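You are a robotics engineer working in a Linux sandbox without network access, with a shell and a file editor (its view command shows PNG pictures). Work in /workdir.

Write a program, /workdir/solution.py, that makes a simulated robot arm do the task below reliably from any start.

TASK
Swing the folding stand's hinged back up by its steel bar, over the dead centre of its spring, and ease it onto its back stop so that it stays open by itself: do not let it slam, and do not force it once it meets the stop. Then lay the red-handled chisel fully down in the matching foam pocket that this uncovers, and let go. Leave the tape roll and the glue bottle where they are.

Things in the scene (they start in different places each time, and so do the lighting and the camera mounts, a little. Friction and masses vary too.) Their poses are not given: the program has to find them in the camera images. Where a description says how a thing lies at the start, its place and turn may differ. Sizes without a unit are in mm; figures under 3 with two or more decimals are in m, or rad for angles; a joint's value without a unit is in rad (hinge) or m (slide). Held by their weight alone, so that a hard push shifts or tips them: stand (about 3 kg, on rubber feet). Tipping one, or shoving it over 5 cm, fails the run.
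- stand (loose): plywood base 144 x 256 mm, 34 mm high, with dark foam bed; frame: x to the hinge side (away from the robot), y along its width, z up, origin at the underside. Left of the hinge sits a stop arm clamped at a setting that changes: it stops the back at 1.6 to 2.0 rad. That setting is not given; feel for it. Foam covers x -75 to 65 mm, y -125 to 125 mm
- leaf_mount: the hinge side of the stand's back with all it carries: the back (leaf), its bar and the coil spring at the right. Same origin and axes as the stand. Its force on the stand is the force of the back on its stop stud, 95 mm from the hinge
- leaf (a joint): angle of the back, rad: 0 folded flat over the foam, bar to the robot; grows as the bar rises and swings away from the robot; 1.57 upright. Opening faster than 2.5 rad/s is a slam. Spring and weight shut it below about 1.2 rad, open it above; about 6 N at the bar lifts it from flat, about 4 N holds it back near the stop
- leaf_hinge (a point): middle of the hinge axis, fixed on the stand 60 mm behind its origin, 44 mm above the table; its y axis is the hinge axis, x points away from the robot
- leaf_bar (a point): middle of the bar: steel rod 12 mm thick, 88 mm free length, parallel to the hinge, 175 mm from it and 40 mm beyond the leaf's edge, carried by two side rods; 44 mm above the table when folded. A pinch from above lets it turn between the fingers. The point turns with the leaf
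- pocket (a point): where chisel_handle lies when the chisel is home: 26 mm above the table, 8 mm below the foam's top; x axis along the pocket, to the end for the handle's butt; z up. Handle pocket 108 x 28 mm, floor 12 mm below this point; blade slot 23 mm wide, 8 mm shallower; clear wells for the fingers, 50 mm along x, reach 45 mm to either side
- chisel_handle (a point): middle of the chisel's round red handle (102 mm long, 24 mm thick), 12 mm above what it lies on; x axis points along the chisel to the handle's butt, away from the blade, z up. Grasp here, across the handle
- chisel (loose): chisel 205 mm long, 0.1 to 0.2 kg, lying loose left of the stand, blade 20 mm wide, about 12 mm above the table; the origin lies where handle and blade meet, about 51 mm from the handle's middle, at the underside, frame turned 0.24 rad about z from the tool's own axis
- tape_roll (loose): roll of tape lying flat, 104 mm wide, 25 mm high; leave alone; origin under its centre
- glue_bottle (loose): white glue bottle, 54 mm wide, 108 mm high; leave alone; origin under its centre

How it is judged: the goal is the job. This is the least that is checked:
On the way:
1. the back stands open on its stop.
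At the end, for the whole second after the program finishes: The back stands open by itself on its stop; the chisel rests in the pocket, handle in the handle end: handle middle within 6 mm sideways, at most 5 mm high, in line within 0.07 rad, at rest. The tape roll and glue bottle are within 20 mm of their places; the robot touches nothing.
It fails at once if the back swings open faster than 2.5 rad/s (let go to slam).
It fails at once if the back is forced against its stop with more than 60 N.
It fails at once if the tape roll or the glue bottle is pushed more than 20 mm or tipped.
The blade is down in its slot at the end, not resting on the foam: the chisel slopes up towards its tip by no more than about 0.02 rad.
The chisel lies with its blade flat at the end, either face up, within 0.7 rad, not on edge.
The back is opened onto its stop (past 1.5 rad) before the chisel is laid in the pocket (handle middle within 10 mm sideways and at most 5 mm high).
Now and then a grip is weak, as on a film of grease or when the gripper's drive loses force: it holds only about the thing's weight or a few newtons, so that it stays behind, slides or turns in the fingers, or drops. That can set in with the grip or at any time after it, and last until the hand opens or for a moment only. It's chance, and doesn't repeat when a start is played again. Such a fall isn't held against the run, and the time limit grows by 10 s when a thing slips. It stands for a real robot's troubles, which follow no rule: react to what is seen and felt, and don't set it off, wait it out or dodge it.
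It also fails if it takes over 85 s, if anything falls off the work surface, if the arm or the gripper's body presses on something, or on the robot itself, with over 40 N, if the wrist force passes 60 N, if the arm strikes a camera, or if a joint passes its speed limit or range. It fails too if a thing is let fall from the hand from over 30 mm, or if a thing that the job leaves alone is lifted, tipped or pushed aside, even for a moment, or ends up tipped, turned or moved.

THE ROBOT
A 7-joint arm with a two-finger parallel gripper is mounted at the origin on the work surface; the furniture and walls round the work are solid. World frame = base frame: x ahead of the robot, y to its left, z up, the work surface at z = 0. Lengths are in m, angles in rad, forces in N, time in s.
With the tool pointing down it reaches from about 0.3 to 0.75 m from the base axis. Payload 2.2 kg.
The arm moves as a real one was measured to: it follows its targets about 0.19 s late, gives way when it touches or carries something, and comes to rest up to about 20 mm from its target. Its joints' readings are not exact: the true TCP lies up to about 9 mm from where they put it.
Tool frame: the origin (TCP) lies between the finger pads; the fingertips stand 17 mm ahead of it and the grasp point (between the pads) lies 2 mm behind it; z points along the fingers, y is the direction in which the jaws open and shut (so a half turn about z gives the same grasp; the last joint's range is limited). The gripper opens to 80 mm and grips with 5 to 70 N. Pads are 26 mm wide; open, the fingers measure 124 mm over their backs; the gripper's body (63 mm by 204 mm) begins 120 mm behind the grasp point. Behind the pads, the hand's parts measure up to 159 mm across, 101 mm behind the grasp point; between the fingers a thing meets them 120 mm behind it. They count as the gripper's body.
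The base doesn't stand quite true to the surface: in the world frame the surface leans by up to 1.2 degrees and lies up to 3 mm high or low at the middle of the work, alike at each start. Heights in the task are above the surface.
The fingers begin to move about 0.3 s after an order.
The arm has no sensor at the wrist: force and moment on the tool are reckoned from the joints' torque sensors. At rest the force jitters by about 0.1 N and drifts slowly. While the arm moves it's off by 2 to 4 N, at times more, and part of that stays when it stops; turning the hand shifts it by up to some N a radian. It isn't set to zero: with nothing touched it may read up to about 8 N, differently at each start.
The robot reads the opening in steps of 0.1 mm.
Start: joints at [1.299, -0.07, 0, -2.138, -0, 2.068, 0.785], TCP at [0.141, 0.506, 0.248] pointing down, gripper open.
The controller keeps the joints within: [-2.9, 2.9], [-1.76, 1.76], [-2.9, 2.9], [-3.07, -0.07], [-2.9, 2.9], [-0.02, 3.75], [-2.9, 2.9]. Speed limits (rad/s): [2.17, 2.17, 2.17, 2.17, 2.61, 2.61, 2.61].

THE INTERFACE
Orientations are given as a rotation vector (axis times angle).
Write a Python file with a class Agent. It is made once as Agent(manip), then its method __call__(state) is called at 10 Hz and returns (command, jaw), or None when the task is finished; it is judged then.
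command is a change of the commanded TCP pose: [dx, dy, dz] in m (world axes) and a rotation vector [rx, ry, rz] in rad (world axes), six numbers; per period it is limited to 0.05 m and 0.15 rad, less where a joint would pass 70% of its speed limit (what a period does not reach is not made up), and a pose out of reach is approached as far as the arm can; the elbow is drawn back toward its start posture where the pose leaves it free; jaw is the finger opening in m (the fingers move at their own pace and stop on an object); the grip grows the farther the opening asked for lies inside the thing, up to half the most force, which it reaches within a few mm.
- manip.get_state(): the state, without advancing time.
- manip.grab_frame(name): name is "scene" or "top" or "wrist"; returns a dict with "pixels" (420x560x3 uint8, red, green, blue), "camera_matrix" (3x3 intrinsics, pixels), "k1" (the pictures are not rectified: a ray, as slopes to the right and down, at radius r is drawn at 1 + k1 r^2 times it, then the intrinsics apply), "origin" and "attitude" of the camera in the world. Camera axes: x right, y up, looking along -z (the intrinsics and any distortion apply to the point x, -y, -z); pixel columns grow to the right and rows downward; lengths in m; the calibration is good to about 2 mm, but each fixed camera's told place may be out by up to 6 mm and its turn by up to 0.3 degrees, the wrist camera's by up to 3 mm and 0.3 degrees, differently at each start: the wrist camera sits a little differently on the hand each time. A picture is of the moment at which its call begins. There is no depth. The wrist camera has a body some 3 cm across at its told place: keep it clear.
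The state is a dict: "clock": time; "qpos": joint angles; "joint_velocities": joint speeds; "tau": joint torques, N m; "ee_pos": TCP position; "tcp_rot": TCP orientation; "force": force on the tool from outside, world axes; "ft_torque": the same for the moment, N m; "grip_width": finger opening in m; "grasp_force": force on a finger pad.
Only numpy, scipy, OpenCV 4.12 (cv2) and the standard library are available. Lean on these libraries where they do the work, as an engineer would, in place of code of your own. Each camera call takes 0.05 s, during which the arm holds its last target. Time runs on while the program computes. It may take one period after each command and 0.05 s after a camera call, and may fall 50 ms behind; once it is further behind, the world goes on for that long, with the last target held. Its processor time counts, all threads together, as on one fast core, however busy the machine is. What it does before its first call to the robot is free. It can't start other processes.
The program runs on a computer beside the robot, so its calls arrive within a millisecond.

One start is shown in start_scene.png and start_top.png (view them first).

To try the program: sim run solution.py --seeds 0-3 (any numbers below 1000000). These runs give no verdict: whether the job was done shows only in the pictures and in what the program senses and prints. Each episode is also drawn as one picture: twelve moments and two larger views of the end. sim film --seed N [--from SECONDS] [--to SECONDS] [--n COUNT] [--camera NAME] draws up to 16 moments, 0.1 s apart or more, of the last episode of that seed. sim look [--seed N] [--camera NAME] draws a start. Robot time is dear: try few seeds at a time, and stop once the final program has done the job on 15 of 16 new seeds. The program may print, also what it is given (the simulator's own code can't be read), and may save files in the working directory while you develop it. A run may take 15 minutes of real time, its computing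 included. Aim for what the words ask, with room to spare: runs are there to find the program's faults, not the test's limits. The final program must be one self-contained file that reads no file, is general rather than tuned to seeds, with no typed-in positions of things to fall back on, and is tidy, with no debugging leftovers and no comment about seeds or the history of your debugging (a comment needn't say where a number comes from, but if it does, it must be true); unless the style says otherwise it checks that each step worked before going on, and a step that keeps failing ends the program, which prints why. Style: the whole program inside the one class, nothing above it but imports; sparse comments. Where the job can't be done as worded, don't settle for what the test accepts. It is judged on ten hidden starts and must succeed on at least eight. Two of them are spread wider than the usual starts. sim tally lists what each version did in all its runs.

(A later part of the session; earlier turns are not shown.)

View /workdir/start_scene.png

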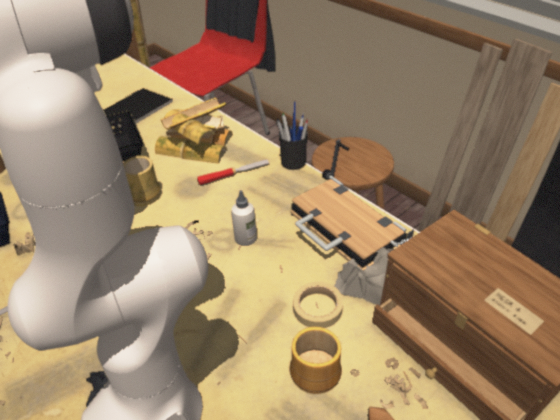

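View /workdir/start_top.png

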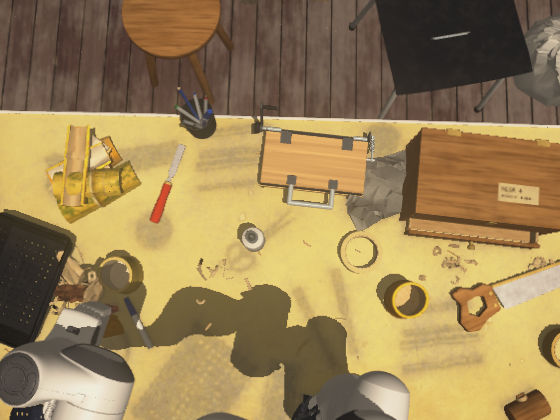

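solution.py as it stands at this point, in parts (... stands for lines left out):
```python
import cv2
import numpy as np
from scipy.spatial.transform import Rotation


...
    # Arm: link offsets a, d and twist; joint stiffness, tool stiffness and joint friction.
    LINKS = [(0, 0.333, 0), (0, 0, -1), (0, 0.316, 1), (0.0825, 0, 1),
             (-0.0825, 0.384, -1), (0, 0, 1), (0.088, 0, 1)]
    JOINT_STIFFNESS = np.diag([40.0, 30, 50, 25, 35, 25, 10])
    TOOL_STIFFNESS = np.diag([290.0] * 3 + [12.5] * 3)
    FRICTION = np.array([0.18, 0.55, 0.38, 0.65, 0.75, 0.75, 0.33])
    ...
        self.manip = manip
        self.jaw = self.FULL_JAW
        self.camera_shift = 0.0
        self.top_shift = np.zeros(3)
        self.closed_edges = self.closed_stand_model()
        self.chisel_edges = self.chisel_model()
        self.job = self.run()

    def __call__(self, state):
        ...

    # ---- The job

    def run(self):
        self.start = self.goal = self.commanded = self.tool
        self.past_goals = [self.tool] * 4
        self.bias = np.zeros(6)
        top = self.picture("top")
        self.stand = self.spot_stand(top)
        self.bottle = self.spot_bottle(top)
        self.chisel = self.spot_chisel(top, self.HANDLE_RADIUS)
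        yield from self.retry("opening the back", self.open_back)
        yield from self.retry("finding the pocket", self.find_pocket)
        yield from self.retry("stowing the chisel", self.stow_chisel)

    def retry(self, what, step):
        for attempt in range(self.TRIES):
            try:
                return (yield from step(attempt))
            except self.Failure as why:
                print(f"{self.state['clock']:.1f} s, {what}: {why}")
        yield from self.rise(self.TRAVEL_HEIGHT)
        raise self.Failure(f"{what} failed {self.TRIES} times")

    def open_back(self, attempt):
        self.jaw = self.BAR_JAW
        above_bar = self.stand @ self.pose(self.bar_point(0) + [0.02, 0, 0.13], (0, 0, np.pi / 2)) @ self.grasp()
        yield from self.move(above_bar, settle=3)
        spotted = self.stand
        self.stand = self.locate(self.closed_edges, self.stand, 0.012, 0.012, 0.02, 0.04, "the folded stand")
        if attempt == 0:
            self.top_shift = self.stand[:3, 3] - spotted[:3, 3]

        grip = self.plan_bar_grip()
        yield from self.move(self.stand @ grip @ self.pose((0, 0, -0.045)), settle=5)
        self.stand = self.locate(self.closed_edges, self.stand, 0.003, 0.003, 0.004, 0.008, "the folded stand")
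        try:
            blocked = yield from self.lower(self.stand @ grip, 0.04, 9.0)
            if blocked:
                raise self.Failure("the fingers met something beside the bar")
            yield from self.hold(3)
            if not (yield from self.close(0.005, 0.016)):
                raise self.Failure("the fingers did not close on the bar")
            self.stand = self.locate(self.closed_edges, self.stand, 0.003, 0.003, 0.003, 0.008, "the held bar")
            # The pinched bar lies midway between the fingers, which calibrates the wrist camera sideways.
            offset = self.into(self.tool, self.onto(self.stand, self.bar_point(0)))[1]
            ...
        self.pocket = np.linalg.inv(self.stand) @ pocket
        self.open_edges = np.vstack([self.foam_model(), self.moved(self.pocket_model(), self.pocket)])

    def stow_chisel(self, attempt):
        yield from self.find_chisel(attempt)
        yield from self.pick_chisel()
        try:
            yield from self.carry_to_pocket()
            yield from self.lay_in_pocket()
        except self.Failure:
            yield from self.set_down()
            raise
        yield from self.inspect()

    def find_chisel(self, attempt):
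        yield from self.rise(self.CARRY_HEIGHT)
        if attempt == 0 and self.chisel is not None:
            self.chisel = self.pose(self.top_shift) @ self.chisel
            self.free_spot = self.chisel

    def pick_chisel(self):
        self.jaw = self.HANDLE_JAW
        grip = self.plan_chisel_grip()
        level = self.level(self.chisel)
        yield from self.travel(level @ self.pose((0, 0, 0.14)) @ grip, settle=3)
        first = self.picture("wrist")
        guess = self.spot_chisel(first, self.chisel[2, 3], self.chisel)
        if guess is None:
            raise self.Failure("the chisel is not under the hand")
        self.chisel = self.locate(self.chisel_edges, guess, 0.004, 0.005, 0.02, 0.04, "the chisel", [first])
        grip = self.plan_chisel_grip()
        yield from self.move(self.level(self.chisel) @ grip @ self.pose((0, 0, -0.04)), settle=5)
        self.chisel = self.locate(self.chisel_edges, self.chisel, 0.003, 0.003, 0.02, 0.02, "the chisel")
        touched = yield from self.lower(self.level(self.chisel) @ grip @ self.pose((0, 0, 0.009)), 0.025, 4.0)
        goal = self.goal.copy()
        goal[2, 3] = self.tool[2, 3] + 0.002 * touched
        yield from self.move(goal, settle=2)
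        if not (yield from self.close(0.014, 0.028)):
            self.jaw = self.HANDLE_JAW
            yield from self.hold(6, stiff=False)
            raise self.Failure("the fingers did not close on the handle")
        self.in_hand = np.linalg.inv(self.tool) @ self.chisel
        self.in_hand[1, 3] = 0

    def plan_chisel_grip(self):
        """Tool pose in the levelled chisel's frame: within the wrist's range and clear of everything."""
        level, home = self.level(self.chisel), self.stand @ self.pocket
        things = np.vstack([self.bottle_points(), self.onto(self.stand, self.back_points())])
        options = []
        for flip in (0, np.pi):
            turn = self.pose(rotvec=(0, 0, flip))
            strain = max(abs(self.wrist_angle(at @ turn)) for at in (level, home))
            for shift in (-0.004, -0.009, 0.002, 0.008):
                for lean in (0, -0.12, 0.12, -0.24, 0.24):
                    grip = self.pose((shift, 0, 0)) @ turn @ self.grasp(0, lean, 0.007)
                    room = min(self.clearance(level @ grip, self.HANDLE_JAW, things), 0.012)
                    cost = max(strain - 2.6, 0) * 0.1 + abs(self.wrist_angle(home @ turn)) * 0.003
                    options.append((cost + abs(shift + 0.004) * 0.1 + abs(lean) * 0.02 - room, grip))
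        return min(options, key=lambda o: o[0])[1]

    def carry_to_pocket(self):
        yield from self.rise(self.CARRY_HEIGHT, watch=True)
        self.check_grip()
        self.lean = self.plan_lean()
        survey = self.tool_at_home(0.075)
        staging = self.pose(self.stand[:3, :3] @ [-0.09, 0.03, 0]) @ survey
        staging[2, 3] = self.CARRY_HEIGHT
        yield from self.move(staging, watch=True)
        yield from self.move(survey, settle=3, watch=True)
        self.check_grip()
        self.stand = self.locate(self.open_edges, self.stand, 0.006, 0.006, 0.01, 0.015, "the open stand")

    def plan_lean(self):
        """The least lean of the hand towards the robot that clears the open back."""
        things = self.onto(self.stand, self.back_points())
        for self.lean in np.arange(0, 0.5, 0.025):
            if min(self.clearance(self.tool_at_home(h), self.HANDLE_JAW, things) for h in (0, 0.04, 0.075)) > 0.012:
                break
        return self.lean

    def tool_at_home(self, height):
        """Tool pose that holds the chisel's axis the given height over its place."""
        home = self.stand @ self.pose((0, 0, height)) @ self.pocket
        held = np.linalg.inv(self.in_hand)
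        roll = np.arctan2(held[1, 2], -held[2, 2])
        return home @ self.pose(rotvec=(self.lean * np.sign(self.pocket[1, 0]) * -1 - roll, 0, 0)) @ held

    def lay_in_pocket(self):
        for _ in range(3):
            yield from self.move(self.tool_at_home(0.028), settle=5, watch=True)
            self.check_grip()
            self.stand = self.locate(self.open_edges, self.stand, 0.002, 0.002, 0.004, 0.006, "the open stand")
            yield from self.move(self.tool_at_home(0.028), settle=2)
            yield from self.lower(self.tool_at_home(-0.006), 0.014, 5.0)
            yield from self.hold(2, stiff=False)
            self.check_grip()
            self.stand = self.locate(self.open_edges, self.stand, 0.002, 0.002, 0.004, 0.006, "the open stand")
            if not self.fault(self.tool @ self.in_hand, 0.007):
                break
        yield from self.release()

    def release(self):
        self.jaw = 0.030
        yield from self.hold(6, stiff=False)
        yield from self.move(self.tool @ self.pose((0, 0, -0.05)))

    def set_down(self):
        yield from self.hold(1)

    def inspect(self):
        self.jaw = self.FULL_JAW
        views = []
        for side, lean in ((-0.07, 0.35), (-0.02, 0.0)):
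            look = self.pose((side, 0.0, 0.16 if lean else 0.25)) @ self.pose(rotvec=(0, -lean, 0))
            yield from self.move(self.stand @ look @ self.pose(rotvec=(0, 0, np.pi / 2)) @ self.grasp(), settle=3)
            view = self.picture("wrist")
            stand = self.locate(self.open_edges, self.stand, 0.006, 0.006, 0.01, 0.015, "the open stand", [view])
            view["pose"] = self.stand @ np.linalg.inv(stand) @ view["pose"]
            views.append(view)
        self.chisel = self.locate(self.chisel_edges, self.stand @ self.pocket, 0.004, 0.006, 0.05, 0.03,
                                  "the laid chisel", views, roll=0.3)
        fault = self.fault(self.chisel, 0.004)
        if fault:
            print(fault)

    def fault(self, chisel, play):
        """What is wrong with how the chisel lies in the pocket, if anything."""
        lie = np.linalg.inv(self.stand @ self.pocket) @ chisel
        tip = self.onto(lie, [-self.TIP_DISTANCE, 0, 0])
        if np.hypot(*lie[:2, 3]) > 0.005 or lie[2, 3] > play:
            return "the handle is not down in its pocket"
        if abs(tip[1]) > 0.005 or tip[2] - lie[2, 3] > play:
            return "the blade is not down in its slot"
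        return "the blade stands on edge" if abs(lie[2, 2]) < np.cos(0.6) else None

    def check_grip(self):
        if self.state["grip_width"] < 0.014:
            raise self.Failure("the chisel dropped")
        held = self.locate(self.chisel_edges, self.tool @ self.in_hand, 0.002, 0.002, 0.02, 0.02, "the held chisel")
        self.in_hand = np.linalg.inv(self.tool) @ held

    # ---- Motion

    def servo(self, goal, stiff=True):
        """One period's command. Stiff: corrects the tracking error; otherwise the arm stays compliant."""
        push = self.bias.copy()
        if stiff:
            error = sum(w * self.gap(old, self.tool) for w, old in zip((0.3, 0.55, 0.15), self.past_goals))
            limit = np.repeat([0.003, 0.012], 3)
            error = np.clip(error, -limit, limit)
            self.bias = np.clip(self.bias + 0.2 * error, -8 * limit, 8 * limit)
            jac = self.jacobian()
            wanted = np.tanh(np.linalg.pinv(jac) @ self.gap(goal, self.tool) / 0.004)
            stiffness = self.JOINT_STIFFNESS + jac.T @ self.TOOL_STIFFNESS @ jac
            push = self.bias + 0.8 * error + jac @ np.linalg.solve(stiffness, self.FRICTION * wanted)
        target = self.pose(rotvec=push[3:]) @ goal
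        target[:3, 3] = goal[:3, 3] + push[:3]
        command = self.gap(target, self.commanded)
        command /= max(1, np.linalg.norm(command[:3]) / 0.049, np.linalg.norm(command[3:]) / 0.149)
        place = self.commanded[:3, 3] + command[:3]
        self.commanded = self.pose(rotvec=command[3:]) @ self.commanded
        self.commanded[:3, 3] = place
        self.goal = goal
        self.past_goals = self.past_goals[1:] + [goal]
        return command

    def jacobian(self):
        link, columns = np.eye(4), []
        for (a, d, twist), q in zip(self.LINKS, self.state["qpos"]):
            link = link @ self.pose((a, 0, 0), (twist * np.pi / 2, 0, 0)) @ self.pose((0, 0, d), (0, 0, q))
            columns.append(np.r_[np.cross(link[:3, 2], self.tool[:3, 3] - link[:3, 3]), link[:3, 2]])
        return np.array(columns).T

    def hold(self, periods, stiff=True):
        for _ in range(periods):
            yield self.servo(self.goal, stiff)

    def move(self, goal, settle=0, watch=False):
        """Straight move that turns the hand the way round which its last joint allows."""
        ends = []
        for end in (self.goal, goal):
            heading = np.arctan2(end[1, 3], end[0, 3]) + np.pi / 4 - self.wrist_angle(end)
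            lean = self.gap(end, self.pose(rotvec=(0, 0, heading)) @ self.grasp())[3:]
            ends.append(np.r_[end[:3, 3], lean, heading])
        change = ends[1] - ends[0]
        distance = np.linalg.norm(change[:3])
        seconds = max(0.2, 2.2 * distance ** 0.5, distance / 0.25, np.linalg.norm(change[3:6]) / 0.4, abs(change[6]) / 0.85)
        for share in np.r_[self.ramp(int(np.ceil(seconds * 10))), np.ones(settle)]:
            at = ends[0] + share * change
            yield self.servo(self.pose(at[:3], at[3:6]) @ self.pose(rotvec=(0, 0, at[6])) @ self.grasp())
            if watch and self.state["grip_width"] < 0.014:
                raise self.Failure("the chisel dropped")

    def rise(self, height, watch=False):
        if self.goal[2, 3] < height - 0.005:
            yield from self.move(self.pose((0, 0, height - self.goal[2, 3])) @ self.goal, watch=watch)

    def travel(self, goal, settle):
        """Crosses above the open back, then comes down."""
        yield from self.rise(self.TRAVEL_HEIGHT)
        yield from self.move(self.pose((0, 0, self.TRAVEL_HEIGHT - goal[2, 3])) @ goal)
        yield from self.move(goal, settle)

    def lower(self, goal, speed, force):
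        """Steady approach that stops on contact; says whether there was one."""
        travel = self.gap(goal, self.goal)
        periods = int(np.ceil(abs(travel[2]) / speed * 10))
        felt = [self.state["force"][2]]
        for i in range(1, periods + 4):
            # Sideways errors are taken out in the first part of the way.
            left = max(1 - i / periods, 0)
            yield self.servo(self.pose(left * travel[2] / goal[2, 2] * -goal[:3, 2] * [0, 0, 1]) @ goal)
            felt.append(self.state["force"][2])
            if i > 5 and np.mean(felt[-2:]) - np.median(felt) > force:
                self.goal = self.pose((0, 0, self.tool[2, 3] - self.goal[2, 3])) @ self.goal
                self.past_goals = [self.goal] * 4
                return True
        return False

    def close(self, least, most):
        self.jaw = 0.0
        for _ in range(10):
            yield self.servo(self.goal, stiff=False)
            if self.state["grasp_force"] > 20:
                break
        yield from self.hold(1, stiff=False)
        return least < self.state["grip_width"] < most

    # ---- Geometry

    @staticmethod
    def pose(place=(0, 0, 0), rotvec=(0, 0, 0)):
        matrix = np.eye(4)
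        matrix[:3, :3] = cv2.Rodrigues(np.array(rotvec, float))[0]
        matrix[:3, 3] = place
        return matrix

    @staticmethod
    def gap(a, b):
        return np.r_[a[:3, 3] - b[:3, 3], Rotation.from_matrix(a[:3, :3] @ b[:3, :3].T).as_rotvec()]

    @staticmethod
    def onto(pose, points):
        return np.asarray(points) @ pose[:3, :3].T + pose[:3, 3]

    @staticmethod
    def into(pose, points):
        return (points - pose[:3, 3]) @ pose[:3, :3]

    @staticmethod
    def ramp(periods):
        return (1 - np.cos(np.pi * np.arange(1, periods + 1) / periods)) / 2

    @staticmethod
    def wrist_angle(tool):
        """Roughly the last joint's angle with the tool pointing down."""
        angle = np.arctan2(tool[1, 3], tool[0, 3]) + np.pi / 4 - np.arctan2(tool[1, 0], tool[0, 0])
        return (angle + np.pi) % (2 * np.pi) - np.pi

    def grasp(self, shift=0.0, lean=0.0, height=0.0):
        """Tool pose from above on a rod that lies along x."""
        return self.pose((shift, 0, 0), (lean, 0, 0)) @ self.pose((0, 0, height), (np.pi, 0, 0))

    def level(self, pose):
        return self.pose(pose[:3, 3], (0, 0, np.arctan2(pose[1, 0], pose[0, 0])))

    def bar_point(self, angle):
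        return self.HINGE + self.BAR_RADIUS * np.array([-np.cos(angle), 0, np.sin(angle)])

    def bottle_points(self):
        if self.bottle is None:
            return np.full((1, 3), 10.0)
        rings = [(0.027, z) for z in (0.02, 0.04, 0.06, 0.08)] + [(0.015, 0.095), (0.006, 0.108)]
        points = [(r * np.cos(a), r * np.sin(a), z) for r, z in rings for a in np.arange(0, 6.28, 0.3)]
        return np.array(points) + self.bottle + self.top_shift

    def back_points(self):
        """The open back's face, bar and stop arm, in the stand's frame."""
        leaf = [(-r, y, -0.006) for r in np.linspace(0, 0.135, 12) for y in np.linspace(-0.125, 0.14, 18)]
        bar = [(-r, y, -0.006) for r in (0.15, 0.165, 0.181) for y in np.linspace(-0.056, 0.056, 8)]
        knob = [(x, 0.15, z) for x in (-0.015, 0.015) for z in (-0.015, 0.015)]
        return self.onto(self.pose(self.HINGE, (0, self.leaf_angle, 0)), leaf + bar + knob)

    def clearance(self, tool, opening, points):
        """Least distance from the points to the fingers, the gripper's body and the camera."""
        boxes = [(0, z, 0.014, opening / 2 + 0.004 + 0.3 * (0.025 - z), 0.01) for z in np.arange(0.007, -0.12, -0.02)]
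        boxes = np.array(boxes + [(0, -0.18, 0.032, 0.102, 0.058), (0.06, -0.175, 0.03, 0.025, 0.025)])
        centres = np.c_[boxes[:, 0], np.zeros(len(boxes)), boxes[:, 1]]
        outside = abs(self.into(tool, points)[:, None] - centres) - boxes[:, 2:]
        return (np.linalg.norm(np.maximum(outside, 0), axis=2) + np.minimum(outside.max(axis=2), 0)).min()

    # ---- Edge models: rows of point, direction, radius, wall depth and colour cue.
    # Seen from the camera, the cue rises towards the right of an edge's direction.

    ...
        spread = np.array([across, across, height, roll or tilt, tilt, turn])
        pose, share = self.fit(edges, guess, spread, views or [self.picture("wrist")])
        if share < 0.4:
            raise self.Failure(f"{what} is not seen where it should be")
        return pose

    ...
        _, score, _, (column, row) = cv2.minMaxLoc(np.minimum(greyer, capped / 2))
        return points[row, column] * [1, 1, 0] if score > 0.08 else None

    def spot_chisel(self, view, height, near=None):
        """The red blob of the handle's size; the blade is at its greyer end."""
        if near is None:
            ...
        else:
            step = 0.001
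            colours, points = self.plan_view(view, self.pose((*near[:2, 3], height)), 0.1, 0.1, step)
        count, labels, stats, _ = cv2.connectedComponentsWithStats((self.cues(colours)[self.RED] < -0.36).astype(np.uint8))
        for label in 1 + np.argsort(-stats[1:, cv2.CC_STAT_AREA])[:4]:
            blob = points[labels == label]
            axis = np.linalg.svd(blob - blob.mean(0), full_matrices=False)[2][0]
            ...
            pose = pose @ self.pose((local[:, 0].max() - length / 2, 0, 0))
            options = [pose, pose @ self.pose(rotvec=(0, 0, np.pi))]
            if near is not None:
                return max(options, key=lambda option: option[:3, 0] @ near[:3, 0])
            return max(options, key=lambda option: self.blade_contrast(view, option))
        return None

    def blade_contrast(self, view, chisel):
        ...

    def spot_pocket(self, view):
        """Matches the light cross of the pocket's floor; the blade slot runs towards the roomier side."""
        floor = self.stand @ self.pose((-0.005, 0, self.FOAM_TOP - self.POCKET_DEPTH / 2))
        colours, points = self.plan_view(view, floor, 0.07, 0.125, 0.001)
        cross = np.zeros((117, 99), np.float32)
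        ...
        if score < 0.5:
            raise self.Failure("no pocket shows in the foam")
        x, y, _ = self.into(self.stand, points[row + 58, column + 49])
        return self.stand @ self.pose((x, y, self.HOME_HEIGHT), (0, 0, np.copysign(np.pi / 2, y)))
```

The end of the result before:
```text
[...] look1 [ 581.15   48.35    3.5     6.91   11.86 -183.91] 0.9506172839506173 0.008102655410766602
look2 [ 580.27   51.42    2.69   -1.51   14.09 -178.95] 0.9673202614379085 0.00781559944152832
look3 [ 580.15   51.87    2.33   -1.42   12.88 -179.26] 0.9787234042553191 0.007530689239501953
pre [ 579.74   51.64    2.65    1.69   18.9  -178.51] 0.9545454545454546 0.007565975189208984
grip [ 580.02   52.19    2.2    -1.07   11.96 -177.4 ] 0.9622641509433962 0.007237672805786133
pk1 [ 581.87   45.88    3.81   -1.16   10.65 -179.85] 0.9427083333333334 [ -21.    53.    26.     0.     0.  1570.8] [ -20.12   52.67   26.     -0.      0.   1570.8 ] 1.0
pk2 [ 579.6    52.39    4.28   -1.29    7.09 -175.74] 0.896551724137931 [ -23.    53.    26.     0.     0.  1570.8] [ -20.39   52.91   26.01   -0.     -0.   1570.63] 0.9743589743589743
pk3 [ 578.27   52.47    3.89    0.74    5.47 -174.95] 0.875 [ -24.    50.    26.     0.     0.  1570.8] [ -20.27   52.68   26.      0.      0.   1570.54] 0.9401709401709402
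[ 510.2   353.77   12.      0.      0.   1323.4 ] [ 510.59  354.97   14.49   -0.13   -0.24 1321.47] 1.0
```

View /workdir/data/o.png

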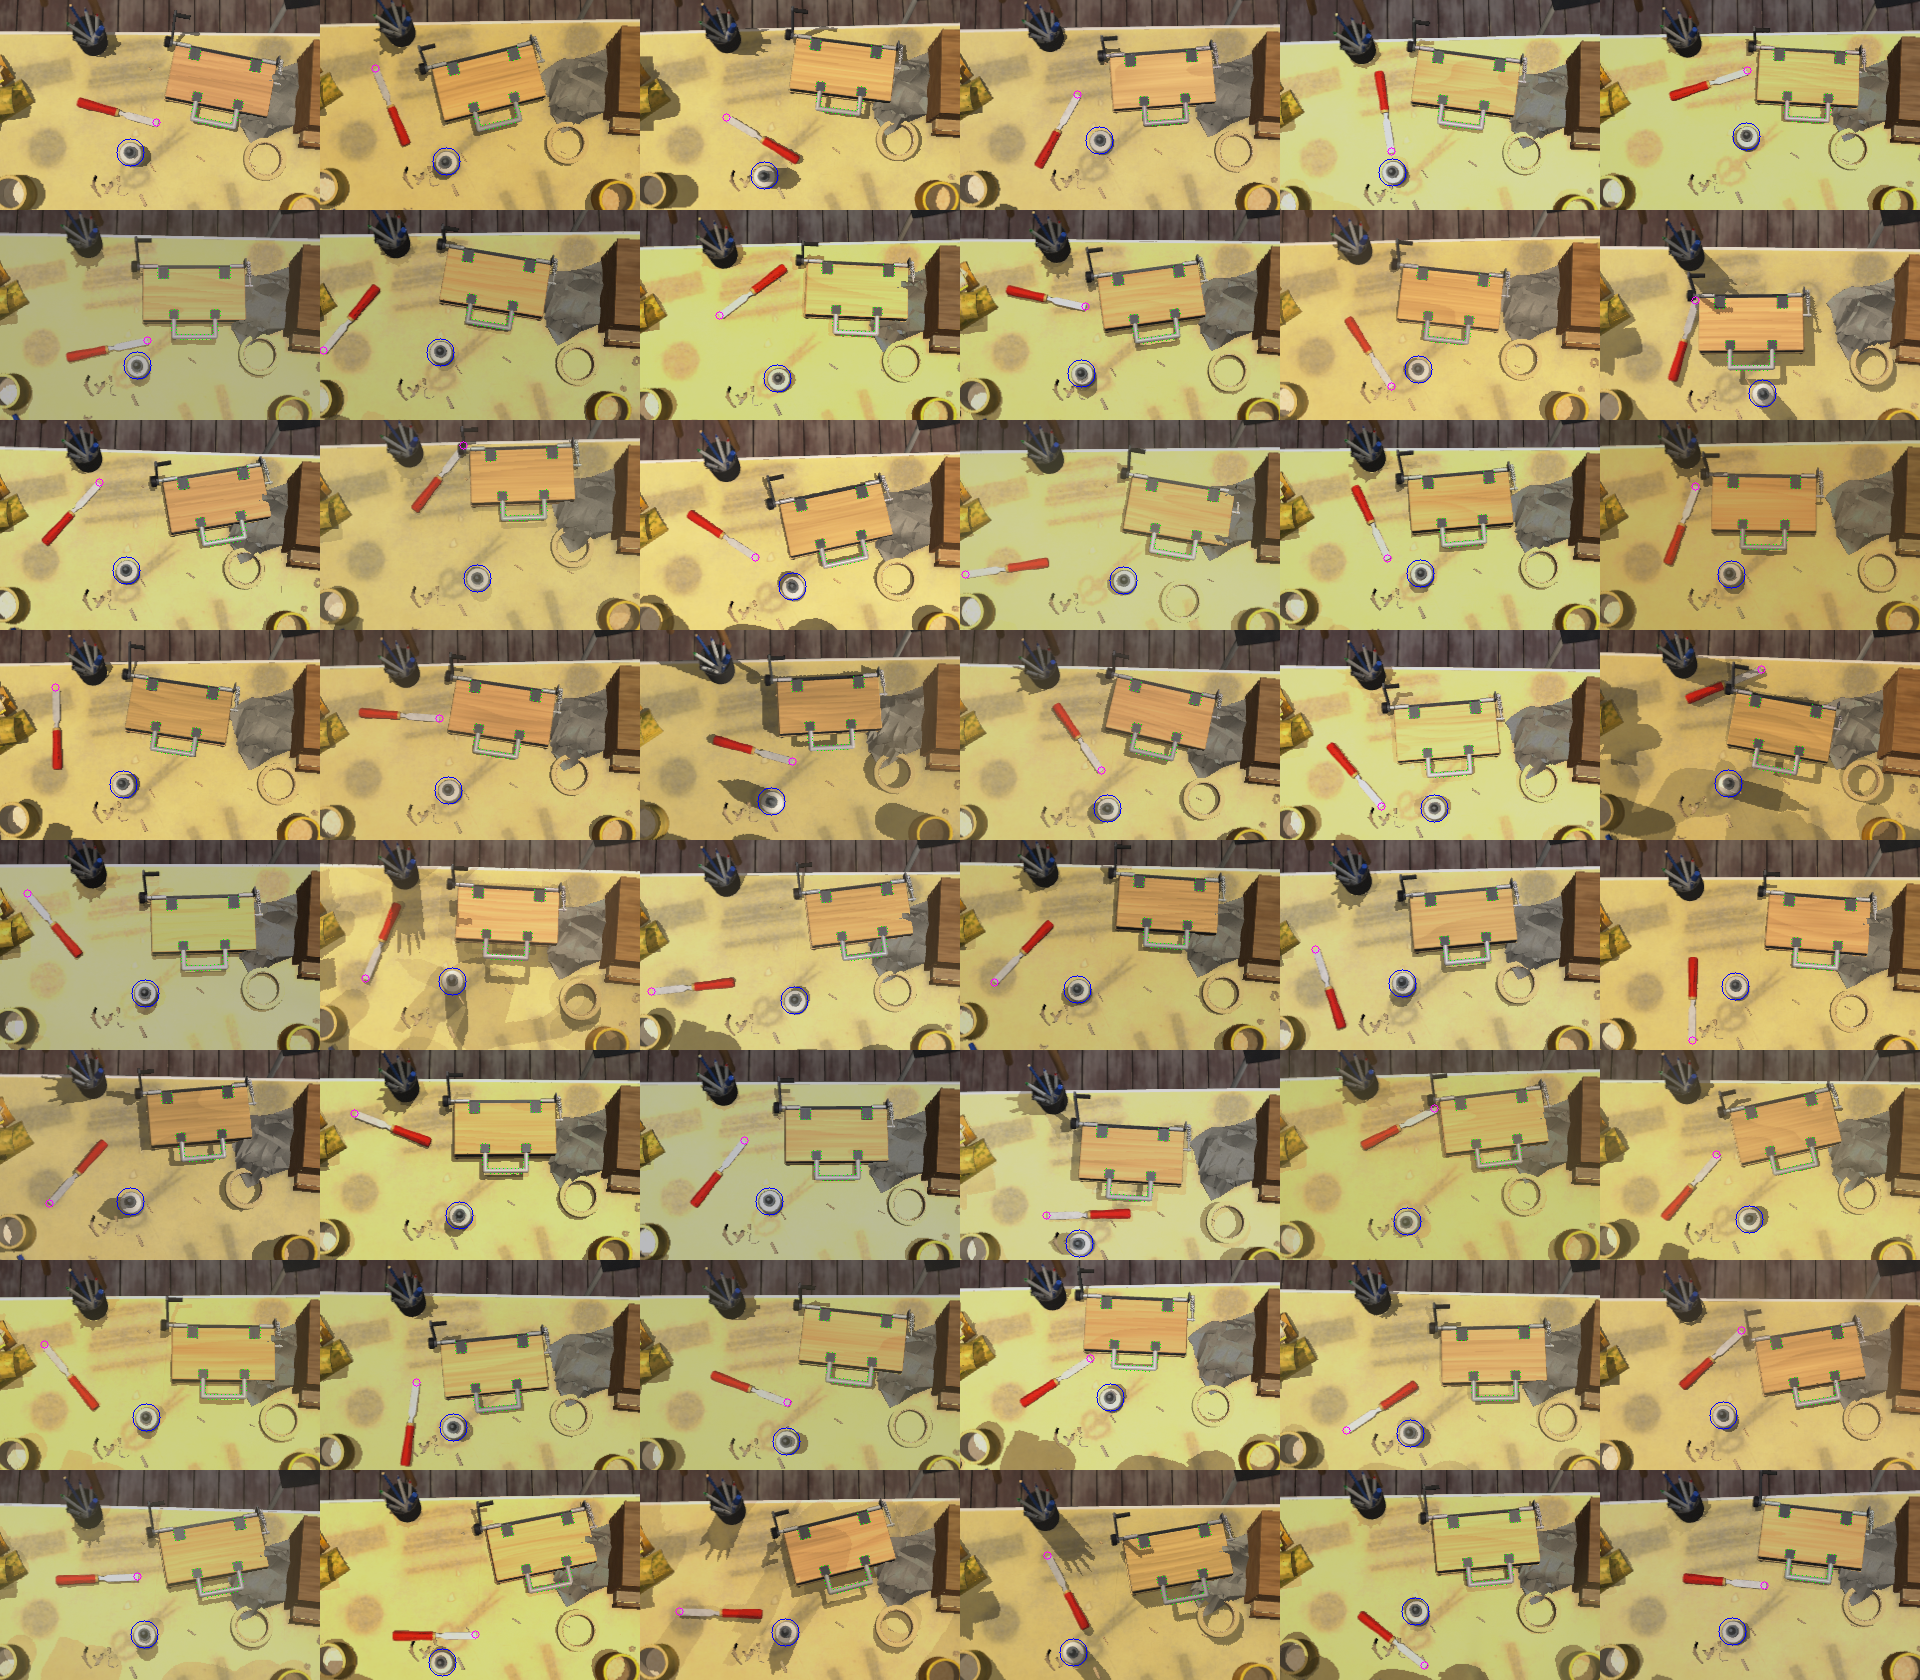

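```bash
cd /workdir; python3 - <<'E'
s=open('solution.py').read()
def between(a,b,new):
    global s
    i=s.index(a); j=s.index(b,i); s=s[:i]+new+s[j:]
s=s.replace("from scipy.spatial.transform","from scipy.spatial import KDTree\nfrom scipy.spatial.transform")
between("    FOAM_TOP,","    STEEL,",'''    FOAM_TOP, HOME_HEIGHT = 0.034, 0.026
    HANDLE_RADIUS, TIP_DISTANCE = 0.012, 0.154
    BAR_JAW, HANDLE_JAW, FULL_JAW = 0.032, 0.038, 0.080
    TRAVEL_HEIGHT, CARRY_HEIGHT = 0.26, 0.17
    WRIST_RANGE = 2.8
    TRIES = 4
''')
s=s.replace("self.FOAM_TOP - self.POCKET_DEPTH / 2","self.HOME_HEIGHT")
between("    def run(self)","    def open_back",'''    def run(self):
        self.start = self.goal = self.commanded = self.tool
        self.past_goals = [self.tool] * 4
        self.bias = np.zeros(6)
        yield from self.retry("surveying the bench", self.survey)
        yield from self.retry("opening the back", self.open_back)
        yield from self.retry("finding the pocket", self.find_pocket)
        yield from self.retry("stowing the chisel", self.stow_chisel)

    def retry(self, what, step):
        for attempt in range(self.TRIES):
            try:
                return (yield from step(attempt))
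            except self.Failure as why:
                print(f"{self.state['clock']:.1f} s, {what}: {why}")
        yield from self.rise(self.TRAVEL_HEIGHT)
        raise self.Failure(f"{what} failed {self.TRIES} times")

    def survey(self, attempt):
        if attempt:
            yield from self.move(self.pose(rotvec=(0, 0, 0.15)) @ self.goal, settle=2)
        top = self.picture("top")
        self.stand = self.spot_stand(top)
        self.bottle = self.spot_bottle(top)
        self.chisel = self.spot_chisel(top)

''')
s=s.replace('''            self.top_shift = self.stand[:3, 3] - spotted[:3, 3]
''','''            self.top_shift = self.stand[:3, 3] - spotted[:3, 3]
            if self.chisel is not None:
                self.chisel = self.pose(self.top_shift) @ self.chisel
''')
s=s.replace('''            blocked = yield from self.lower(self.stand @ grip, 0.04, 9.0)
            if blocked:
''','''            goal = self.stand @ grip
            if (yield from self.approach(goal, goal[:3, 2], 0.045, 9.0)):
''').replace('''            yield from self.hold(3)
            if not (yield from self.close(0.005, 0.016)):
                raise self.Failure("the fingers did not close on the bar")
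''','''            yield from self.close(0.005, 0.016, "the bar")
''')
between("    def stow_chisel","    # ---- Motion",'''    def stow_chisel(self, attempt):
        for _ in range(3):
            yield from self.find_chisel()
            try:
                yield from self.pick_chisel()
                lean = self.plan_lean()
                if lean is not None:
                    yield from self.lay_in_pocket(lean)
                    break
            except self.Failure:
                yield from self.set_down()
                raise
            print(f"{self.state['clock']:.1f} s, turning the chisel on the bench for a better grip")
            yield from self.set_down()
        else:
            raise self.Failure("no grip leads to the pocket")
        yield from self.inspect()

    def find_chisel(self):
        """Takes the hand over the chisel and measures how it lies; self.chisel is None when it is lost."""
        self.jaw = self.HANDLE_JAW
        if self.chisel is None:
            yield from self.rise(self.CARRY_HEIGHT)
            self.chisel = self.spot_chisel(self.picture("top"))
        if self.chisel is None:
            yield from self.travel(self.start, settle=0)
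            self.chisel = self.spot_chisel(self.picture("top"))
        if self.chisel is None:
            raise self.Failure("the chisel is not in sight")
        expected, self.chisel = self.chisel, None
        over = self.pose((0, 0, 0.12)) @ self.level(expected) @ self.plan_chisel_grip(expected)
        views = []
        for side in (0.06, 0) if self.disturbed else (0,):
            yield from self.travel(over @ self.pose((0, side, 0), (side * 4, 0, 0)), settle=2)
            views.append(self.picture("wrist"))
        guess = self.spot_chisel(views[-1], expected)
        if guess is None:
            raise self.Failure("the chisel is not under the hand")
        if self.disturbed:
            guess = self.search_lie(guess, views)
        self.chisel = self.locate(self.chisel_edges, guess, 0.004, 0.005, 0.005, 0.03, "the chisel", views[-1:])

    def search_lie(self, guess, views):
        """A chisel that has been handled may slope, and its blade may be rolled."""
        spread = np.array([0.004, 0.004, 0.01, 0.05, 0.1, 0.03])
        sloped = [self.fit(self.chisel_edges, guess @ self.pose(rotvec=(0, pitch, 0)), spread, views)
                  for pitch in (0, -0.25, 0.25)]
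        best = max(sloped, key=lambda fit: fit[1])[0]
        spread[3] = 0.2
        rolled = [self.fit(self.chisel_edges, best @ self.pose(rotvec=(roll, 0, 0)), spread, views)
                  for roll in (0, -0.5, 0.5, -1.0, 1.0, 1.57)]
        return max(rolled, key=lambda fit: fit[1])[0]

    def plan_chisel_grip(self, chisel):
        """Tool pose in the levelled chisel's frame: within the wrist's range and clear of everything."""
        level, home = self.level(chisel), self.stand @ self.pocket
        roll = self.roll(chisel)
        things = self.obstacles()
        options = []
        for flip in (0, np.pi):
            turn = self.pose(rotvec=(0, 0, flip)) @ self.grasp()
            final_lean = self.least_lean(self.pose((0, 0, 0.007)) @ turn) * self.lean_sign()
            final_wrist = abs(self.last_joint(home @ self.pose(rotvec=(final_lean, 0, 0)) @ turn))
            for lean in np.linspace(-0.36, 0.36, 7):
                leaning = self.pose(rotvec=(lean, 0, 0)) @ self.pose((0, 0, 0.007)) @ turn
                cost = 0.03 * abs(lean) + 0.06 * max(abs(roll - lean + final_lean) - 0.35, 0)
                cost += max(abs(self.last_joint(level @ leaning)) - self.WRIST_RANGE, 0)
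                cost += 0.002 * final_wrist + 0.01 * (final_wrist > self.WRIST_RANGE)
                for shift in (-0.004, -0.009, 0.002, 0.008):
                    grip = self.pose((shift, 0, 0)) @ leaning
                    room = min(self.clearance(level @ grip @ self.pose((0, 0, -back)), self.HANDLE_JAW, things)
                               for back in (0, 0.05))
                    options.append((cost + 0.2 * abs(shift + 0.004) + 2 * max(0.01 - room, 0), grip))
        return min(options, key=lambda o: o[0])[1]

    def pick_chisel(self):
        grip = self.plan_chisel_grip(self.chisel)
        yield from self.move(self.level(self.chisel) @ grip @ self.pose((0, 0, -0.038)), settle=4)
        self.chisel = self.locate(self.chisel_edges, self.chisel, 0.003, 0.003, 0.005, 0.02, "the chisel")
        self.disturbed = True
        goal = self.level(self.chisel) @ grip @ self.pose((0, 0, 0.008))
        if (yield from self.approach(goal, goal[:3, 2], 0.025, 4.0)):
            back_off = max(0.002 - 0.01 * abs(grip[1, 2]), 0)
            yield from self.move(self.goal @ self.pose((0, 0, -back_off)), settle=1)
        yield from self.close(0.014, 0.028, "the handle")
        self.in_hand = np.linalg.inv(self.tool) @ self.chisel
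        self.in_hand[1, 3] = 0
        self.held_red = self.red_pixels()
        for goal in self.plan_lift():
            yield from self.move(goal, watch=True)
        self.check_grip()

    def plan_lift(self):
        """Straight up, or first drawn aside if the chisel lies under something."""
        things = self.obstacles()
        lifted = self.pose((0, 0, 0.012)) @ self.goal
        asides = [np.zeros(3)] + [far * np.array([np.cos(a), np.sin(a), 0])
                                  for far in (0.03, 0.07, 0.12) for a in np.arange(8) * np.pi / 4]
        options = []
        for aside in asides:
            drawn = self.pose(aside) @ lifted
            top = self.pose((0, 0, self.CARRY_HEIGHT - drawn[2, 3])) @ drawn
            poses = [self.pose(aside * share) @ lifted for share in (0.33, 0.67, 1)] + self.path(drawn, top, 8)
            crowding = sum(max(0.008 - self.clearance(at, 0.024, things, self.in_hand), 0) for at in poses)
            if crowding == 0 and not aside.any():
                return [top]
            options.append((crowding + 0.05 * np.linalg.norm(aside), [lifted, drawn, top] if aside.any() else [top]))
        return min(options, key=lambda o: o[0])[1]

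    def lean_sign(self):
        """Sense of the turn about the pocket's axis that leans the hand away from the back."""
        return -np.sign(self.pocket[1, 0])

    def least_lean(self, held):
        """The least lean that lets the hand, at this pose in the pocket's frame, come down past the open back."""
        back = self.into(self.pocket, self.back_points())
        for lean in np.arange(0, 0.5, 0.025):
            turn = self.pose(rotvec=(lean * self.lean_sign(), 0, 0))
            if all(self.clearance(self.pose((0, 0, h)) @ turn @ held, self.HANDLE_JAW, back) > 0.012
                   for h in (0, 0.05, 0.1)):
                break
        return lean

    def plan_lean(self):
        """Lean for laying the held chisel in its pocket with the blade flat, or None if there is none."""
        held, roll = self.held_upright()
        least = self.least_lean(held)
        lean = np.clip(-roll * self.lean_sign(), least, max(least, 0.35)) * self.lean_sign()
        wrist = self.last_joint(self.holding(self.stand @ self.pocket, lean))
        return lean if abs(roll + lean) < 0.55 and abs(wrist) < self.WRIST_RANGE + 0.05 else None

    def held_upright(self):
        """Tool pose in the frame of the held chisel's axis with the hand upright, and the blade's roll then."""
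        held = np.linalg.inv(self.in_hand)
        lean = np.arctan2(held[1, 2], -held[2, 2])
        return self.pose(rotvec=(-lean, 0, 0)) @ held, (np.pi / 2 - lean) % np.pi - np.pi / 2

    def holding(self, place, lean, height=0.0):
        """Tool pose that holds the chisel's axis at a height over a place."""
        return place @ self.pose((0, 0, height), (lean, 0, 0)) @ self.held_upright()[0]

    def carry(self, goal, settle):
        """Crosses at the carrying height, or higher if that way is not clear, then comes down."""
        things = self.obstacles()
        for height in (self.CARRY_HEIGHT, self.TRAVEL_HEIGHT):
            start, end = (self.pose((0, 0, height - at[2, 3])) @ at for at in (self.goal, goal))
            if all(self.clearance(at, 0.024, things, self.in_hand) > 0.02 for at in self.path(start, end, 20)):
                break
        yield from self.rise(height, watch=True)
        yield from self.move(end, watch=True)
        yield from self.move(goal, settle, watch=True)

    def lay_in_pocket(self, lean):
        def over_pocket(height):
            return self.holding(self.stand @ self.pocket, lean, height)

        def look(spread):
            self.check_grip()
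            self.stand = self.locate(self.open_edges, self.stand, spread, spread, 0.004, 2.5 * spread, "the open stand")

        yield from self.carry(over_pocket(0.085), settle=1)
        look(0.006)
        for _ in range(3):
            yield from self.move(over_pocket(0.028), settle=4)
            look(0.002)
            yield from self.move(over_pocket(0.028), settle=1)
            yield from self.approach(over_pocket(-0.005), -self.stand[:3, 2], 0.014, 5.0)
            look(0.002)
            fault = self.fault(self.tool @ self.in_hand, 0.007)
            if not fault:
                break
            print(f"{self.state['clock']:.1f} s, lifting again: {fault}")
        yield from self.release()

    def release(self):
        self.jaw = 0.034
        yield from self.hold(6, stiff=False)
        self.chisel = None if self.in_hand is None else self.tool @ self.in_hand
        self.in_hand = None
        yield from self.move(self.goal @ self.pose((0, 0, -0.045)))

    def set_down(self):
        """Lays whatever is still held on the bench, blade flat; a drooping blade touches first and is drawn level."""
        if self.in_hand is not None and self.state["grip_width"] > 0.014:
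            chisel = self.tool @ self.in_hand
            droop = np.arcsin(np.clip(chisel[2, 0], 0, 1))
            if chisel[2, 3] - self.stand[2, 3] > 0.03:
                hanging = self.in_hand
                sense = np.sign(hanging[0, 0] + 1e-9)
                roll = self.held_upright()[1] if droop < 0.2 else 0.0
                self.in_hand = np.linalg.inv(self.pose(rotvec=(-roll, 0, (sense < 0) * np.pi)) @ self.grasp())
                self.in_hand[:3, 3] = hanging[:3, 3]
                goal = self.holding(self.free_place(), np.clip(-roll, -0.35, 0.35))
                self.in_hand, level = hanging, self.in_hand
                length = self.TIP_DISTANCE
                arc = [self.pose(length * ((np.cos(a) - 1) * sense * goal[:3, 0] + [0, 0, np.sin(a) + 0.1])) @ goal
                       for a in np.linspace(droop, 0, 2 + int(droop * 14))]
                yield from self.rise(0.14 + length * np.sin(droop))
                yield from self.move(self.pose((0, 0, self.goal[2, 3] - arc[0][2, 3])) @ arc[0])
                yield from self.move(arc[0])
                for at in arc:
                    yield self.servo(at)
                yield from self.approach(self.pose((0, 0, -0.012)) @ goal, np.array([0, 0, -1.0]), 0.025, 5.0)
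                self.in_hand = level
        if self.state["grip_width"] < 0.014:
            self.in_hand = None
        yield from self.release()

    def free_place(self):
        """Nearest clear place for the chisel on the bench left of the stand, turned to suit the wrist."""
        here = self.level(self.tool @ self.in_hand)
        here[2, 3] = self.stand[2, 3] + self.HANDLE_RADIUS
        things = KDTree(self.obstacles()[:, :2])
        body = np.outer(np.linspace(-self.TIP_DISTANCE, 0.05, 10), [1, 0, 0])
        home = self.stand @ self.pocket
        turn = min((self.pose(rotvec=(0, 0, flip)) @ self.grasp() for flip in (0, np.pi)),
                   key=lambda turn: abs(self.wrist_angle(home @ turn)))
        held = self.held_upright()[0]
        options = []
        for spin in (0, -0.35, 0.35, -0.7, 0.7):
            for dx, dy in np.mgrid[-0.2:0.21:0.04, -0.12:0.33:0.04].reshape(2, -1).T:
                place = self.pose((dx, dy, 0)) @ here @ self.pose(rotvec=(0, 0, spin))
                points = self.onto(place, body)
                x, y, _ = self.into(self.stand, points).T
                gaps = things.query(points[:, :2])[0]
                wrist = max(abs(self.wrist_angle(place @ grip)) for grip in (turn, held))
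                faults = [x.max() - 0.03, 0.15 - y.min(), abs(np.hypot(*place[:2, 3]) - 0.54) - 0.13,
                          0.04 - gaps.min(), 0.07 - gaps[7], 0.1 * (wrist - 2.65)]
                options.append((20 * np.maximum(faults, 0).sum() + np.hypot(dx, dy) + 0.05 * abs(spin), place))
        return min(options, key=lambda o: o[0])[1]

    def inspect(self):
        """Measures the laid chisel from two sides, each picture referred to the stand."""
        self.jaw = 0.06
        facing = self.pose(rotvec=(0, 0, np.copysign(np.pi / 2, self.into(self.stand, self.stand[:3, 3] + self.tool[:3, 0])[1])))
        middle = self.onto(self.pocket, [-0.05, 0, 0]) - 0.05 * facing[:3, 0]
        views = []
        for lean, distance in ((0.3, 0.11), (-0.03, 0.215)):
            look = self.pose(middle, (0, -lean, 0)) @ facing @ self.grasp(height=distance)
            yield from self.move(self.stand @ look, settle=2)
            view = self.picture("wrist")
            stand = self.locate(self.open_edges, self.stand, 0.006, 0.006, 0.004, 0.015, "the open stand", [view])
            view["pose"] = self.stand @ np.linalg.inv(stand) @ view["pose"]
            views.append(view)
        guess, self.chisel = self.chisel, None
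        self.chisel = self.locate(self.chisel_edges, guess, 0.004, 0.006, 0.05, 0.03, "the laid chisel", views, roll=0.3)
        fault = self.fault(self.chisel, 0.004)
        if fault:
            raise self.Failure(fault)

    def fault(self, chisel, play):
        """What is wrong with how the chisel lies in the pocket, if anything."""
        lie = np.linalg.inv(self.stand @ self.pocket) @ chisel
        tip = self.onto(lie, [-self.TIP_DISTANCE, 0, 0])
        if np.hypot(*lie[:2, 3]) > 0.0055 or lie[2, 3] > play:
            return "the handle is not down in its pocket"
        if abs(tip[1]) > 0.005 or tip[2] - lie[2, 3] > play:
            return "the blade is not down in its slot"
        return "the blade is not flat" if abs(self.roll(chisel)) > 0.6 else None

    def red_pixels(self):
        return self.cues(self.manip.grab_frame("wrist")["pixels"][::2, 200:360:2].astype(np.float32))[self.RED] < -0.36

    def watch_grip(self):
        red = self.red_pixels()
        if (red & self.held_red).sum() < 0.8 * (red | self.held_red).sum() or self.state["grasp_force"] < 10:
            self.check_grip()
            self.held_red = red

    def check_grip(self):
        """Measures the chisel in the hand; fails if the grip is weak or the chisel has moved much."""
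        if self.state["grip_width"] < 0.014:
            raise self.Failure("the chisel dropped")
        views, held = [self.picture("wrist")], self.tool @ self.in_hand
        spread = np.array([0.002, 0.002, 0.002, 0.01, 0.02, 0.02])
        pose, share = self.fit(self.chisel_edges, held, spread, views)
        if share < 0.7:
            guesses = [self.tool @ self.pose((0, 0, 0.007), (0, pitch * np.sign(self.in_hand[0, 0]), 0))
                       @ self.pose((0, 0, -0.007)) @ self.in_hand for pitch in (-0.2, 0, 0.2, 0.45, 0.7, 1.0, 1.3)]
            fits = [self.fit(self.chisel_edges, guess, spread * [3, 1, 3, 1, 6, 1], views) for guess in guesses]
            pose, share = max(fits, key=lambda fit: fit[1])
        self.in_hand = np.linalg.inv(self.tool) @ pose
        if share < 0.5 or abs(self.in_hand[2, 0]) > 0.15 or abs(self.in_hand[0, 3]) > 0.013 or self.in_hand[2, 3] > 0.016:
            raise self.Failure("the chisel moved in the fingers")
        if self.state["grasp_force"] < 10:
            raise self.Failure("the grip on the chisel is weak")

''')
s=s.replace("jac = self.jacobian()",'jac = self.arm(self.state["qpos"])[1]')
between("    def jacobian","    # ---- Geometry",'''    def hold(self, periods, stiff=True):
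        for _ in range(periods):
            yield self.servo(self.goal, stiff)

    def path(self, start, end, periods=None):
        """Straight path that turns the hand the way round which its last joint allows."""
        ends = []
        for at in (start, end):
            heading = np.arctan2(at[1, 3], at[0, 3]) + np.pi / 4 - self.wrist_angle(at)
            ends.append(np.r_[at[:3, 3], self.gap(at, self.pose(rotvec=(0, 0, heading)) @ self.grasp())[3:], heading])
        change = ends[1] - ends[0]
        way, lean = np.linalg.norm(change[:3]), np.linalg.norm(change[3:6])
        seconds = max(0.2, 2.2 * way ** 0.5, way / 0.25, lean / 0.4, abs(change[6]) / 0.85)
        steps = ends[0] + np.outer(self.ramp(periods or int(np.ceil(seconds * 10))), change)
        down = self.grasp()
        return [self.pose(at[:3], at[3:6]) @ self.pose(rotvec=(0, 0, at[6])) @ down for at in steps]

    def move(self, goal, settle=0, watch=False):
        for i, at in enumerate(self.path(self.goal, goal) + [goal] * settle):
            yield self.servo(at)
            if watch and i % 3 == 2:
                self.watch_grip()

    def rise(self, height, watch=False):
        if self.goal[2, 3] < height - 0.005:
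            yield from self.move(self.pose((0, 0, height - self.goal[2, 3])) @ self.goal, watch=watch)

    def travel(self, goal, settle):
        """Goes straight if that is clear, otherwise over the top of the open back."""
        things = self.obstacles()
        if any(self.clearance(at, self.FULL_JAW, things) < 0.02 for at in self.path(self.goal, goal, 15)):
            yield from self.rise(self.TRAVEL_HEIGHT)
            yield from self.move(self.pose((0, 0, self.TRAVEL_HEIGHT - goal[2, 3])) @ goal)
        yield from self.move(goal, settle)

    def approach(self, goal, direction, speed, force):
        """Steady approach along a direction that stops on contact; says whether there was one."""
        way = (goal[:3, 3] - self.goal[:3, 3]) @ direction
        felt = []
        for left in np.r_[np.arange(way, 0, -speed / 10), np.zeros(4)]:
            yield self.servo(self.pose(-left * direction) @ goal)
            felt.append(-self.state["force"] @ direction)
            if len(felt) > 5 and np.mean(felt[-2:]) - np.median(felt) > force:
                self.goal = self.pose((self.tool[:3, 3] - self.goal[:3, 3]) @ direction * direction) @ self.goal
                self.past_goals = [self.goal] * 4
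                return True
        return False

    def close(self, least, most, what):
        """Grips, and grips anew if the pads do not feel the full force."""
        opening = self.jaw
        for _ in range(2):
            self.jaw = 0.0
            for _ in range(10):
                yield self.servo(self.goal, stiff=False)
                if self.state["grasp_force"] > 20:
                    break
            yield from self.hold(1, stiff=False)
            if not least < self.state["grip_width"] < most:
                raise self.Failure(f"the fingers did not close on {what}")
            if self.state["grasp_force"] > 20:
                return
            self.jaw = opening
            yield from self.hold(6, stiff=False)
        raise self.Failure(f"the grip on {what} is weak")

''')
between("    def grasp(","    def bar_point",'''    def arm(self, joints):
        """Tool pose and Jacobian."""
        link, axes = np.eye(4), []
        for (a, d, twist), q in zip(self.LINKS, joints):
            link = link @ self.pose((a, 0, 0), (twist * np.pi / 2, 0, 0)) @ self.pose((0, 0, d), (0, 0, q))
            axes.append(link[:3, 2:])
        tool, axes = link @ self.pose((0, 0, self.TOOL_LENGTH), (0, 0, -np.pi / 4)), np.array(axes)
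        return tool, np.c_[np.cross(axes[..., 0], tool[:3, 3] - axes[..., 1]), axes[..., 0]].T

    def last_joint(self, tool):
        """The last joint's angle at a tool pose, with the elbow up."""
        joints = np.array([np.arctan2(tool[1, 3], tool[0, 3]), 0.3, 0, -2.0, 0, 2.3, self.wrist_angle(tool)])
        for _ in range(5):
            reached, jac = self.arm(joints)
            jac[:, 2] = 0
            joints += np.clip(np.linalg.pinv(jac) @ self.gap(tool, reached), -0.5, 0.5)
        return joints[6]

    def grasp(self, shift=0.0, lean=0.0, height=0.0):
        """Tool pose from above on a rod that lies along x."""
        return self.pose((shift, 0, 0), (lean, 0, 0)) @ self.pose((0, 0, height), (np.pi, 0, 0))

    def level(self, pose):
        """The same place and heading, lying level with the bench."""
        x, y, _ = pose[:3, 0] @ self.stand[:3, :3]
        level = self.stand @ self.pose(rotvec=(0, 0, np.arctan2(y, x)))
        level[:3, 3] = pose[:3, 3]
        return level

    @staticmethod
    def roll(chisel):
        """The blade's roll away from flat, either face up."""
        return (np.arctan2(chisel[2, 1], chisel[2, 2]) + np.pi / 2) % np.pi - np.pi / 2

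''')
s=s.replace("    JOINT_STIFFNESS =","    TOOL_LENGTH = 0.2953\n    JOINT_STIFFNESS =")
between("    def clearance","    # ---- Edge models",'''    def obstacles(self):
        rim = self.edges([(68, 128, 34), (-77, 128, 34), (-77, -128, 34), (68, -128, 34), (68, 128, 34)], 0)[::4, :3]
        return np.vstack([self.bottle_points(), self.onto(self.stand, np.vstack([self.back_points(), rim]))])

    def clearance(self, tool, opening, points, held=None):
        """Least distance from the points to the fingers, the gripper's body, the camera and a held chisel."""
        boxes = [(0, z, 0.014, opening / 2 + 0.004 + 0.3 * (0.022 - z), 0.01) for z in np.arange(0.007, -0.12, -0.02)]
        boxes = np.array(boxes + [(0, -0.18, 0.032, 0.102, 0.058), (0.06, -0.175, 0.03, 0.025, 0.025)])
        centres = np.c_[boxes[:, 0], np.zeros(len(boxes)), boxes[:, 1]]
        outside = abs(self.into(tool, points)[:, None] - centres) - boxes[:, 2:]
        room = (np.linalg.norm(np.maximum(outside, 0), axis=2) + np.minimum(outside.max(axis=2), 0)).min()
        if held is not None:
            local = self.into(tool @ held, points)
            local[:, 0] -= np.clip(local[:, 0], 0.008 - self.TIP_DISTANCE, 0.043)
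            room = min(room, np.linalg.norm(local, axis=1).min() - self.HANDLE_RADIUS)
        return room

''')
between("    def spot_chisel","        count, labels",'''    def spot_chisel(self, view, near=None):
        """The red blob of the handle's size; the blade is at its greyer end."""
        if near is None:
            colours, points = self.work_area(view, self.HANDLE_RADIUS, 0.002)
        else:
            colours, points = self.plan_view(view, self.pose(near[:3, 3]), 0.1, 0.1, 0.001)
''')
s=s.replace('''        count, labels, stats, _ = cv2.connectedComponentsWithStats((self.cues(colours)[self.RED] < -0.36).astype(np.uint8))
''','''        red = (self.cues(colours)[self.RED] < -0.36).astype(np.uint8)
        _, labels, stats, _ = cv2.connectedComponentsWithStats(red)
''')
s=s.replace('''                return max(options, key=lambda option: option[:3, 0] @ near[:3, 0])
            return max(options, key=lambda option: self.blade_contrast(view, option))
''','''                return self.level(max(options, key=lambda option: option[:3, 0] @ near[:3, 0]))
            pose = max(options, key=lambda option: self.blade_contrast(view, option))
            x, y, _ = self.into(self.stand, pose[:3, 3])
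            if -0.08 < x < 0.07 and abs(y) < 0.13:
                sight = view["pose"][:3, 3] - pose[:3, 3]
                pose[:3, 3] += sight * self.FOAM_TOP / sight[2]
            return self.pose(self.top_shift) @ pose
''')
s=s.replace("        self.top_shift = np.zeros(3)\n","        self.top_shift = np.zeros(3)\n        self.in_hand = None\n        self.disturbed = False\n",1)
open('solution.py','w').write(s)
E
cat > dev/tail.py <<'E'


import pickle as _pk, os as _os, time as _tm
_Base = Agent
class Agent(_Base):
    def __init__(s, m):
        super().__init__(m); s.log=[]; s.fr=[]; s.name=None
    def _f(s,T): return np.round(np.r_[T[:3,3]*1e3,Rotation.from_matrix(T[:3,:3]).as_euler('xyz')*1e3],1).tolist()
    def __call__(s, st):
        try: r=super().__call__(st)
        except Exception:
            import traceback; print(traceback.format_exc()); r=None
        g=s.job; names=[]
        while g is not None and getattr(g,'gi_frame',None) is not None: names.append(g.gi_code.co_name); g=g.gi_yieldfrom
        s.log.append(dict(st,goal=s.goal,cmd=s.commanded,jaw=s.jaw,tag='/'.join(names[2:])))
        if r is None:
            for n in('wrist','top','scene'): s.picture(n)
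            k=0
            while _os.path.exists('/workdir/data/run_%s_%d.pkl'%(s.name,k)): k+=1
            _pk.dump((s.log,s.fr),open('/workdir/data/run_%s_%d.pkl'%(s.name,k),'wb')); print('saved run_%s_%d'%(s.name,k))
        return r
    def picture(s,name):
        v=super().picture(name); v['name']=name; v['st']=s.state; v['pose0']=v['pose'].copy(); s.fr.append(v)
        if s.name is None: s.name='%04d'%(int(abs(v['origin'][0])*1e7)%10000)
        return v
    def locate(s,edges,guess,a,h,tilt,turn,what,views=None,roll=None):
        views=views or [s.picture('wrist')]
        p,sh=s.fit(edges,guess,np.array([a,a,h,roll or tilt,tilt,turn]),views)
        views[-1].setdefault('fits',[]).append((what,edges,p))
        if VERB or sh<0.75: print('  %.1f %s %s %.2f'%(s.state['clock'],what,s._f(p),sh))
        if what=='the pocket': print('  pocket',s._f(np.linalg.inv(s.stand)@p))
        if sh<0.4: raise s.Failure(what+' is not seen where it should be')
        return p
    def check_grip(s):
        try: super().check_grip()
        finally:
            s.fr[-1].setdefault('fits',[]).append(('held',s.chisel_edges,s.tool@s.in_hand))
            if VERB: print('  %.1f in hand %s w=%.1f'%(s.state['clock'],s._f(s.pose(rotvec=(np.pi,0,0))@s.in_hand),s.state['grip_width']*1e3))
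    def fault(s,c,play):
        L=np.linalg.inv(s.stand@s.pocket)@c
        print('  %.1f lie %s tip %s'%(s.state['clock'],s._f(L),np.round(s.onto(L,[-.154,0,0])[1:]*1e3,1)))
        return super().fault(c,play)
    def plan_lean(s):
        l=super().plan_lean(); print('  lean',l,'camshift %.1f'%(s.camera_shift*1e3),'q7 %.2f'%s.state['qpos'][6]); return l
E
cat > dev/go.sh <<'E'
#!/bin/bash
cd /workdir; (cat solution.py dev/tail.py; echo "VERB=${VERB:-0}"; [ -n "$EXTRA" ] && cat $EXTRA) > dev/traced.py; sim run dev/traced.py --seeds $1
E
chmod +x dev/go.sh; VERB=1 dev/go.sh 1
```

```text
seed 1: ran (38.68 s, 0.38 s of it while the program computed)
  peaks (forces smoothed over 0.04 s; joint_speed as a share of its limit): {'wrist_N': 6.82, 'joint_speed': 0.63}
  printed:
      0.0 the stand [539.3, 165.9, -0.2, -0.0, 0.0, 228.7] 0.97
      2.6 the folded stand [548.2, 155.6, 3.8, 2.3, 17.1, 238.3] 0.96
      3.8 the folded stand [546.8, 156.6, 3.1, 1.3, 17.6, 241.3] 0.97
      6.1 the held bar [546.2, 157.3, 2.9, 0.7, 17.3, 242.3] 0.86
    13.7 s, the back rests on its stop at 1.71 rad
      15.4 the foam [553.2, 152.4, 3.9, -1.3, 12.8, 237.5] 0.99
      15.4 the pocket [521.3, 199.3, 30.1, 12.8, 1.3, 1808.0] 1.00
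      pocket [-20.3, 53.1, 26.0, 0.0, -0.0, 1570.5]
    17.8 s, stowing the chisel: the chisel is not under the hand
    24.0 s, stowing the chisel: the chisel is not under the hand
    30.2 s, stowing the chisel: the chisel is not under the hand
    36.4 s, stowing the chisel: the chisel is not under the hand
    Stopped: stowing the chisel failed 4 times.
    saved run_2336_0
seed 1 drawn, picture: /workdir/pics/film_4_1.png
1 run
```

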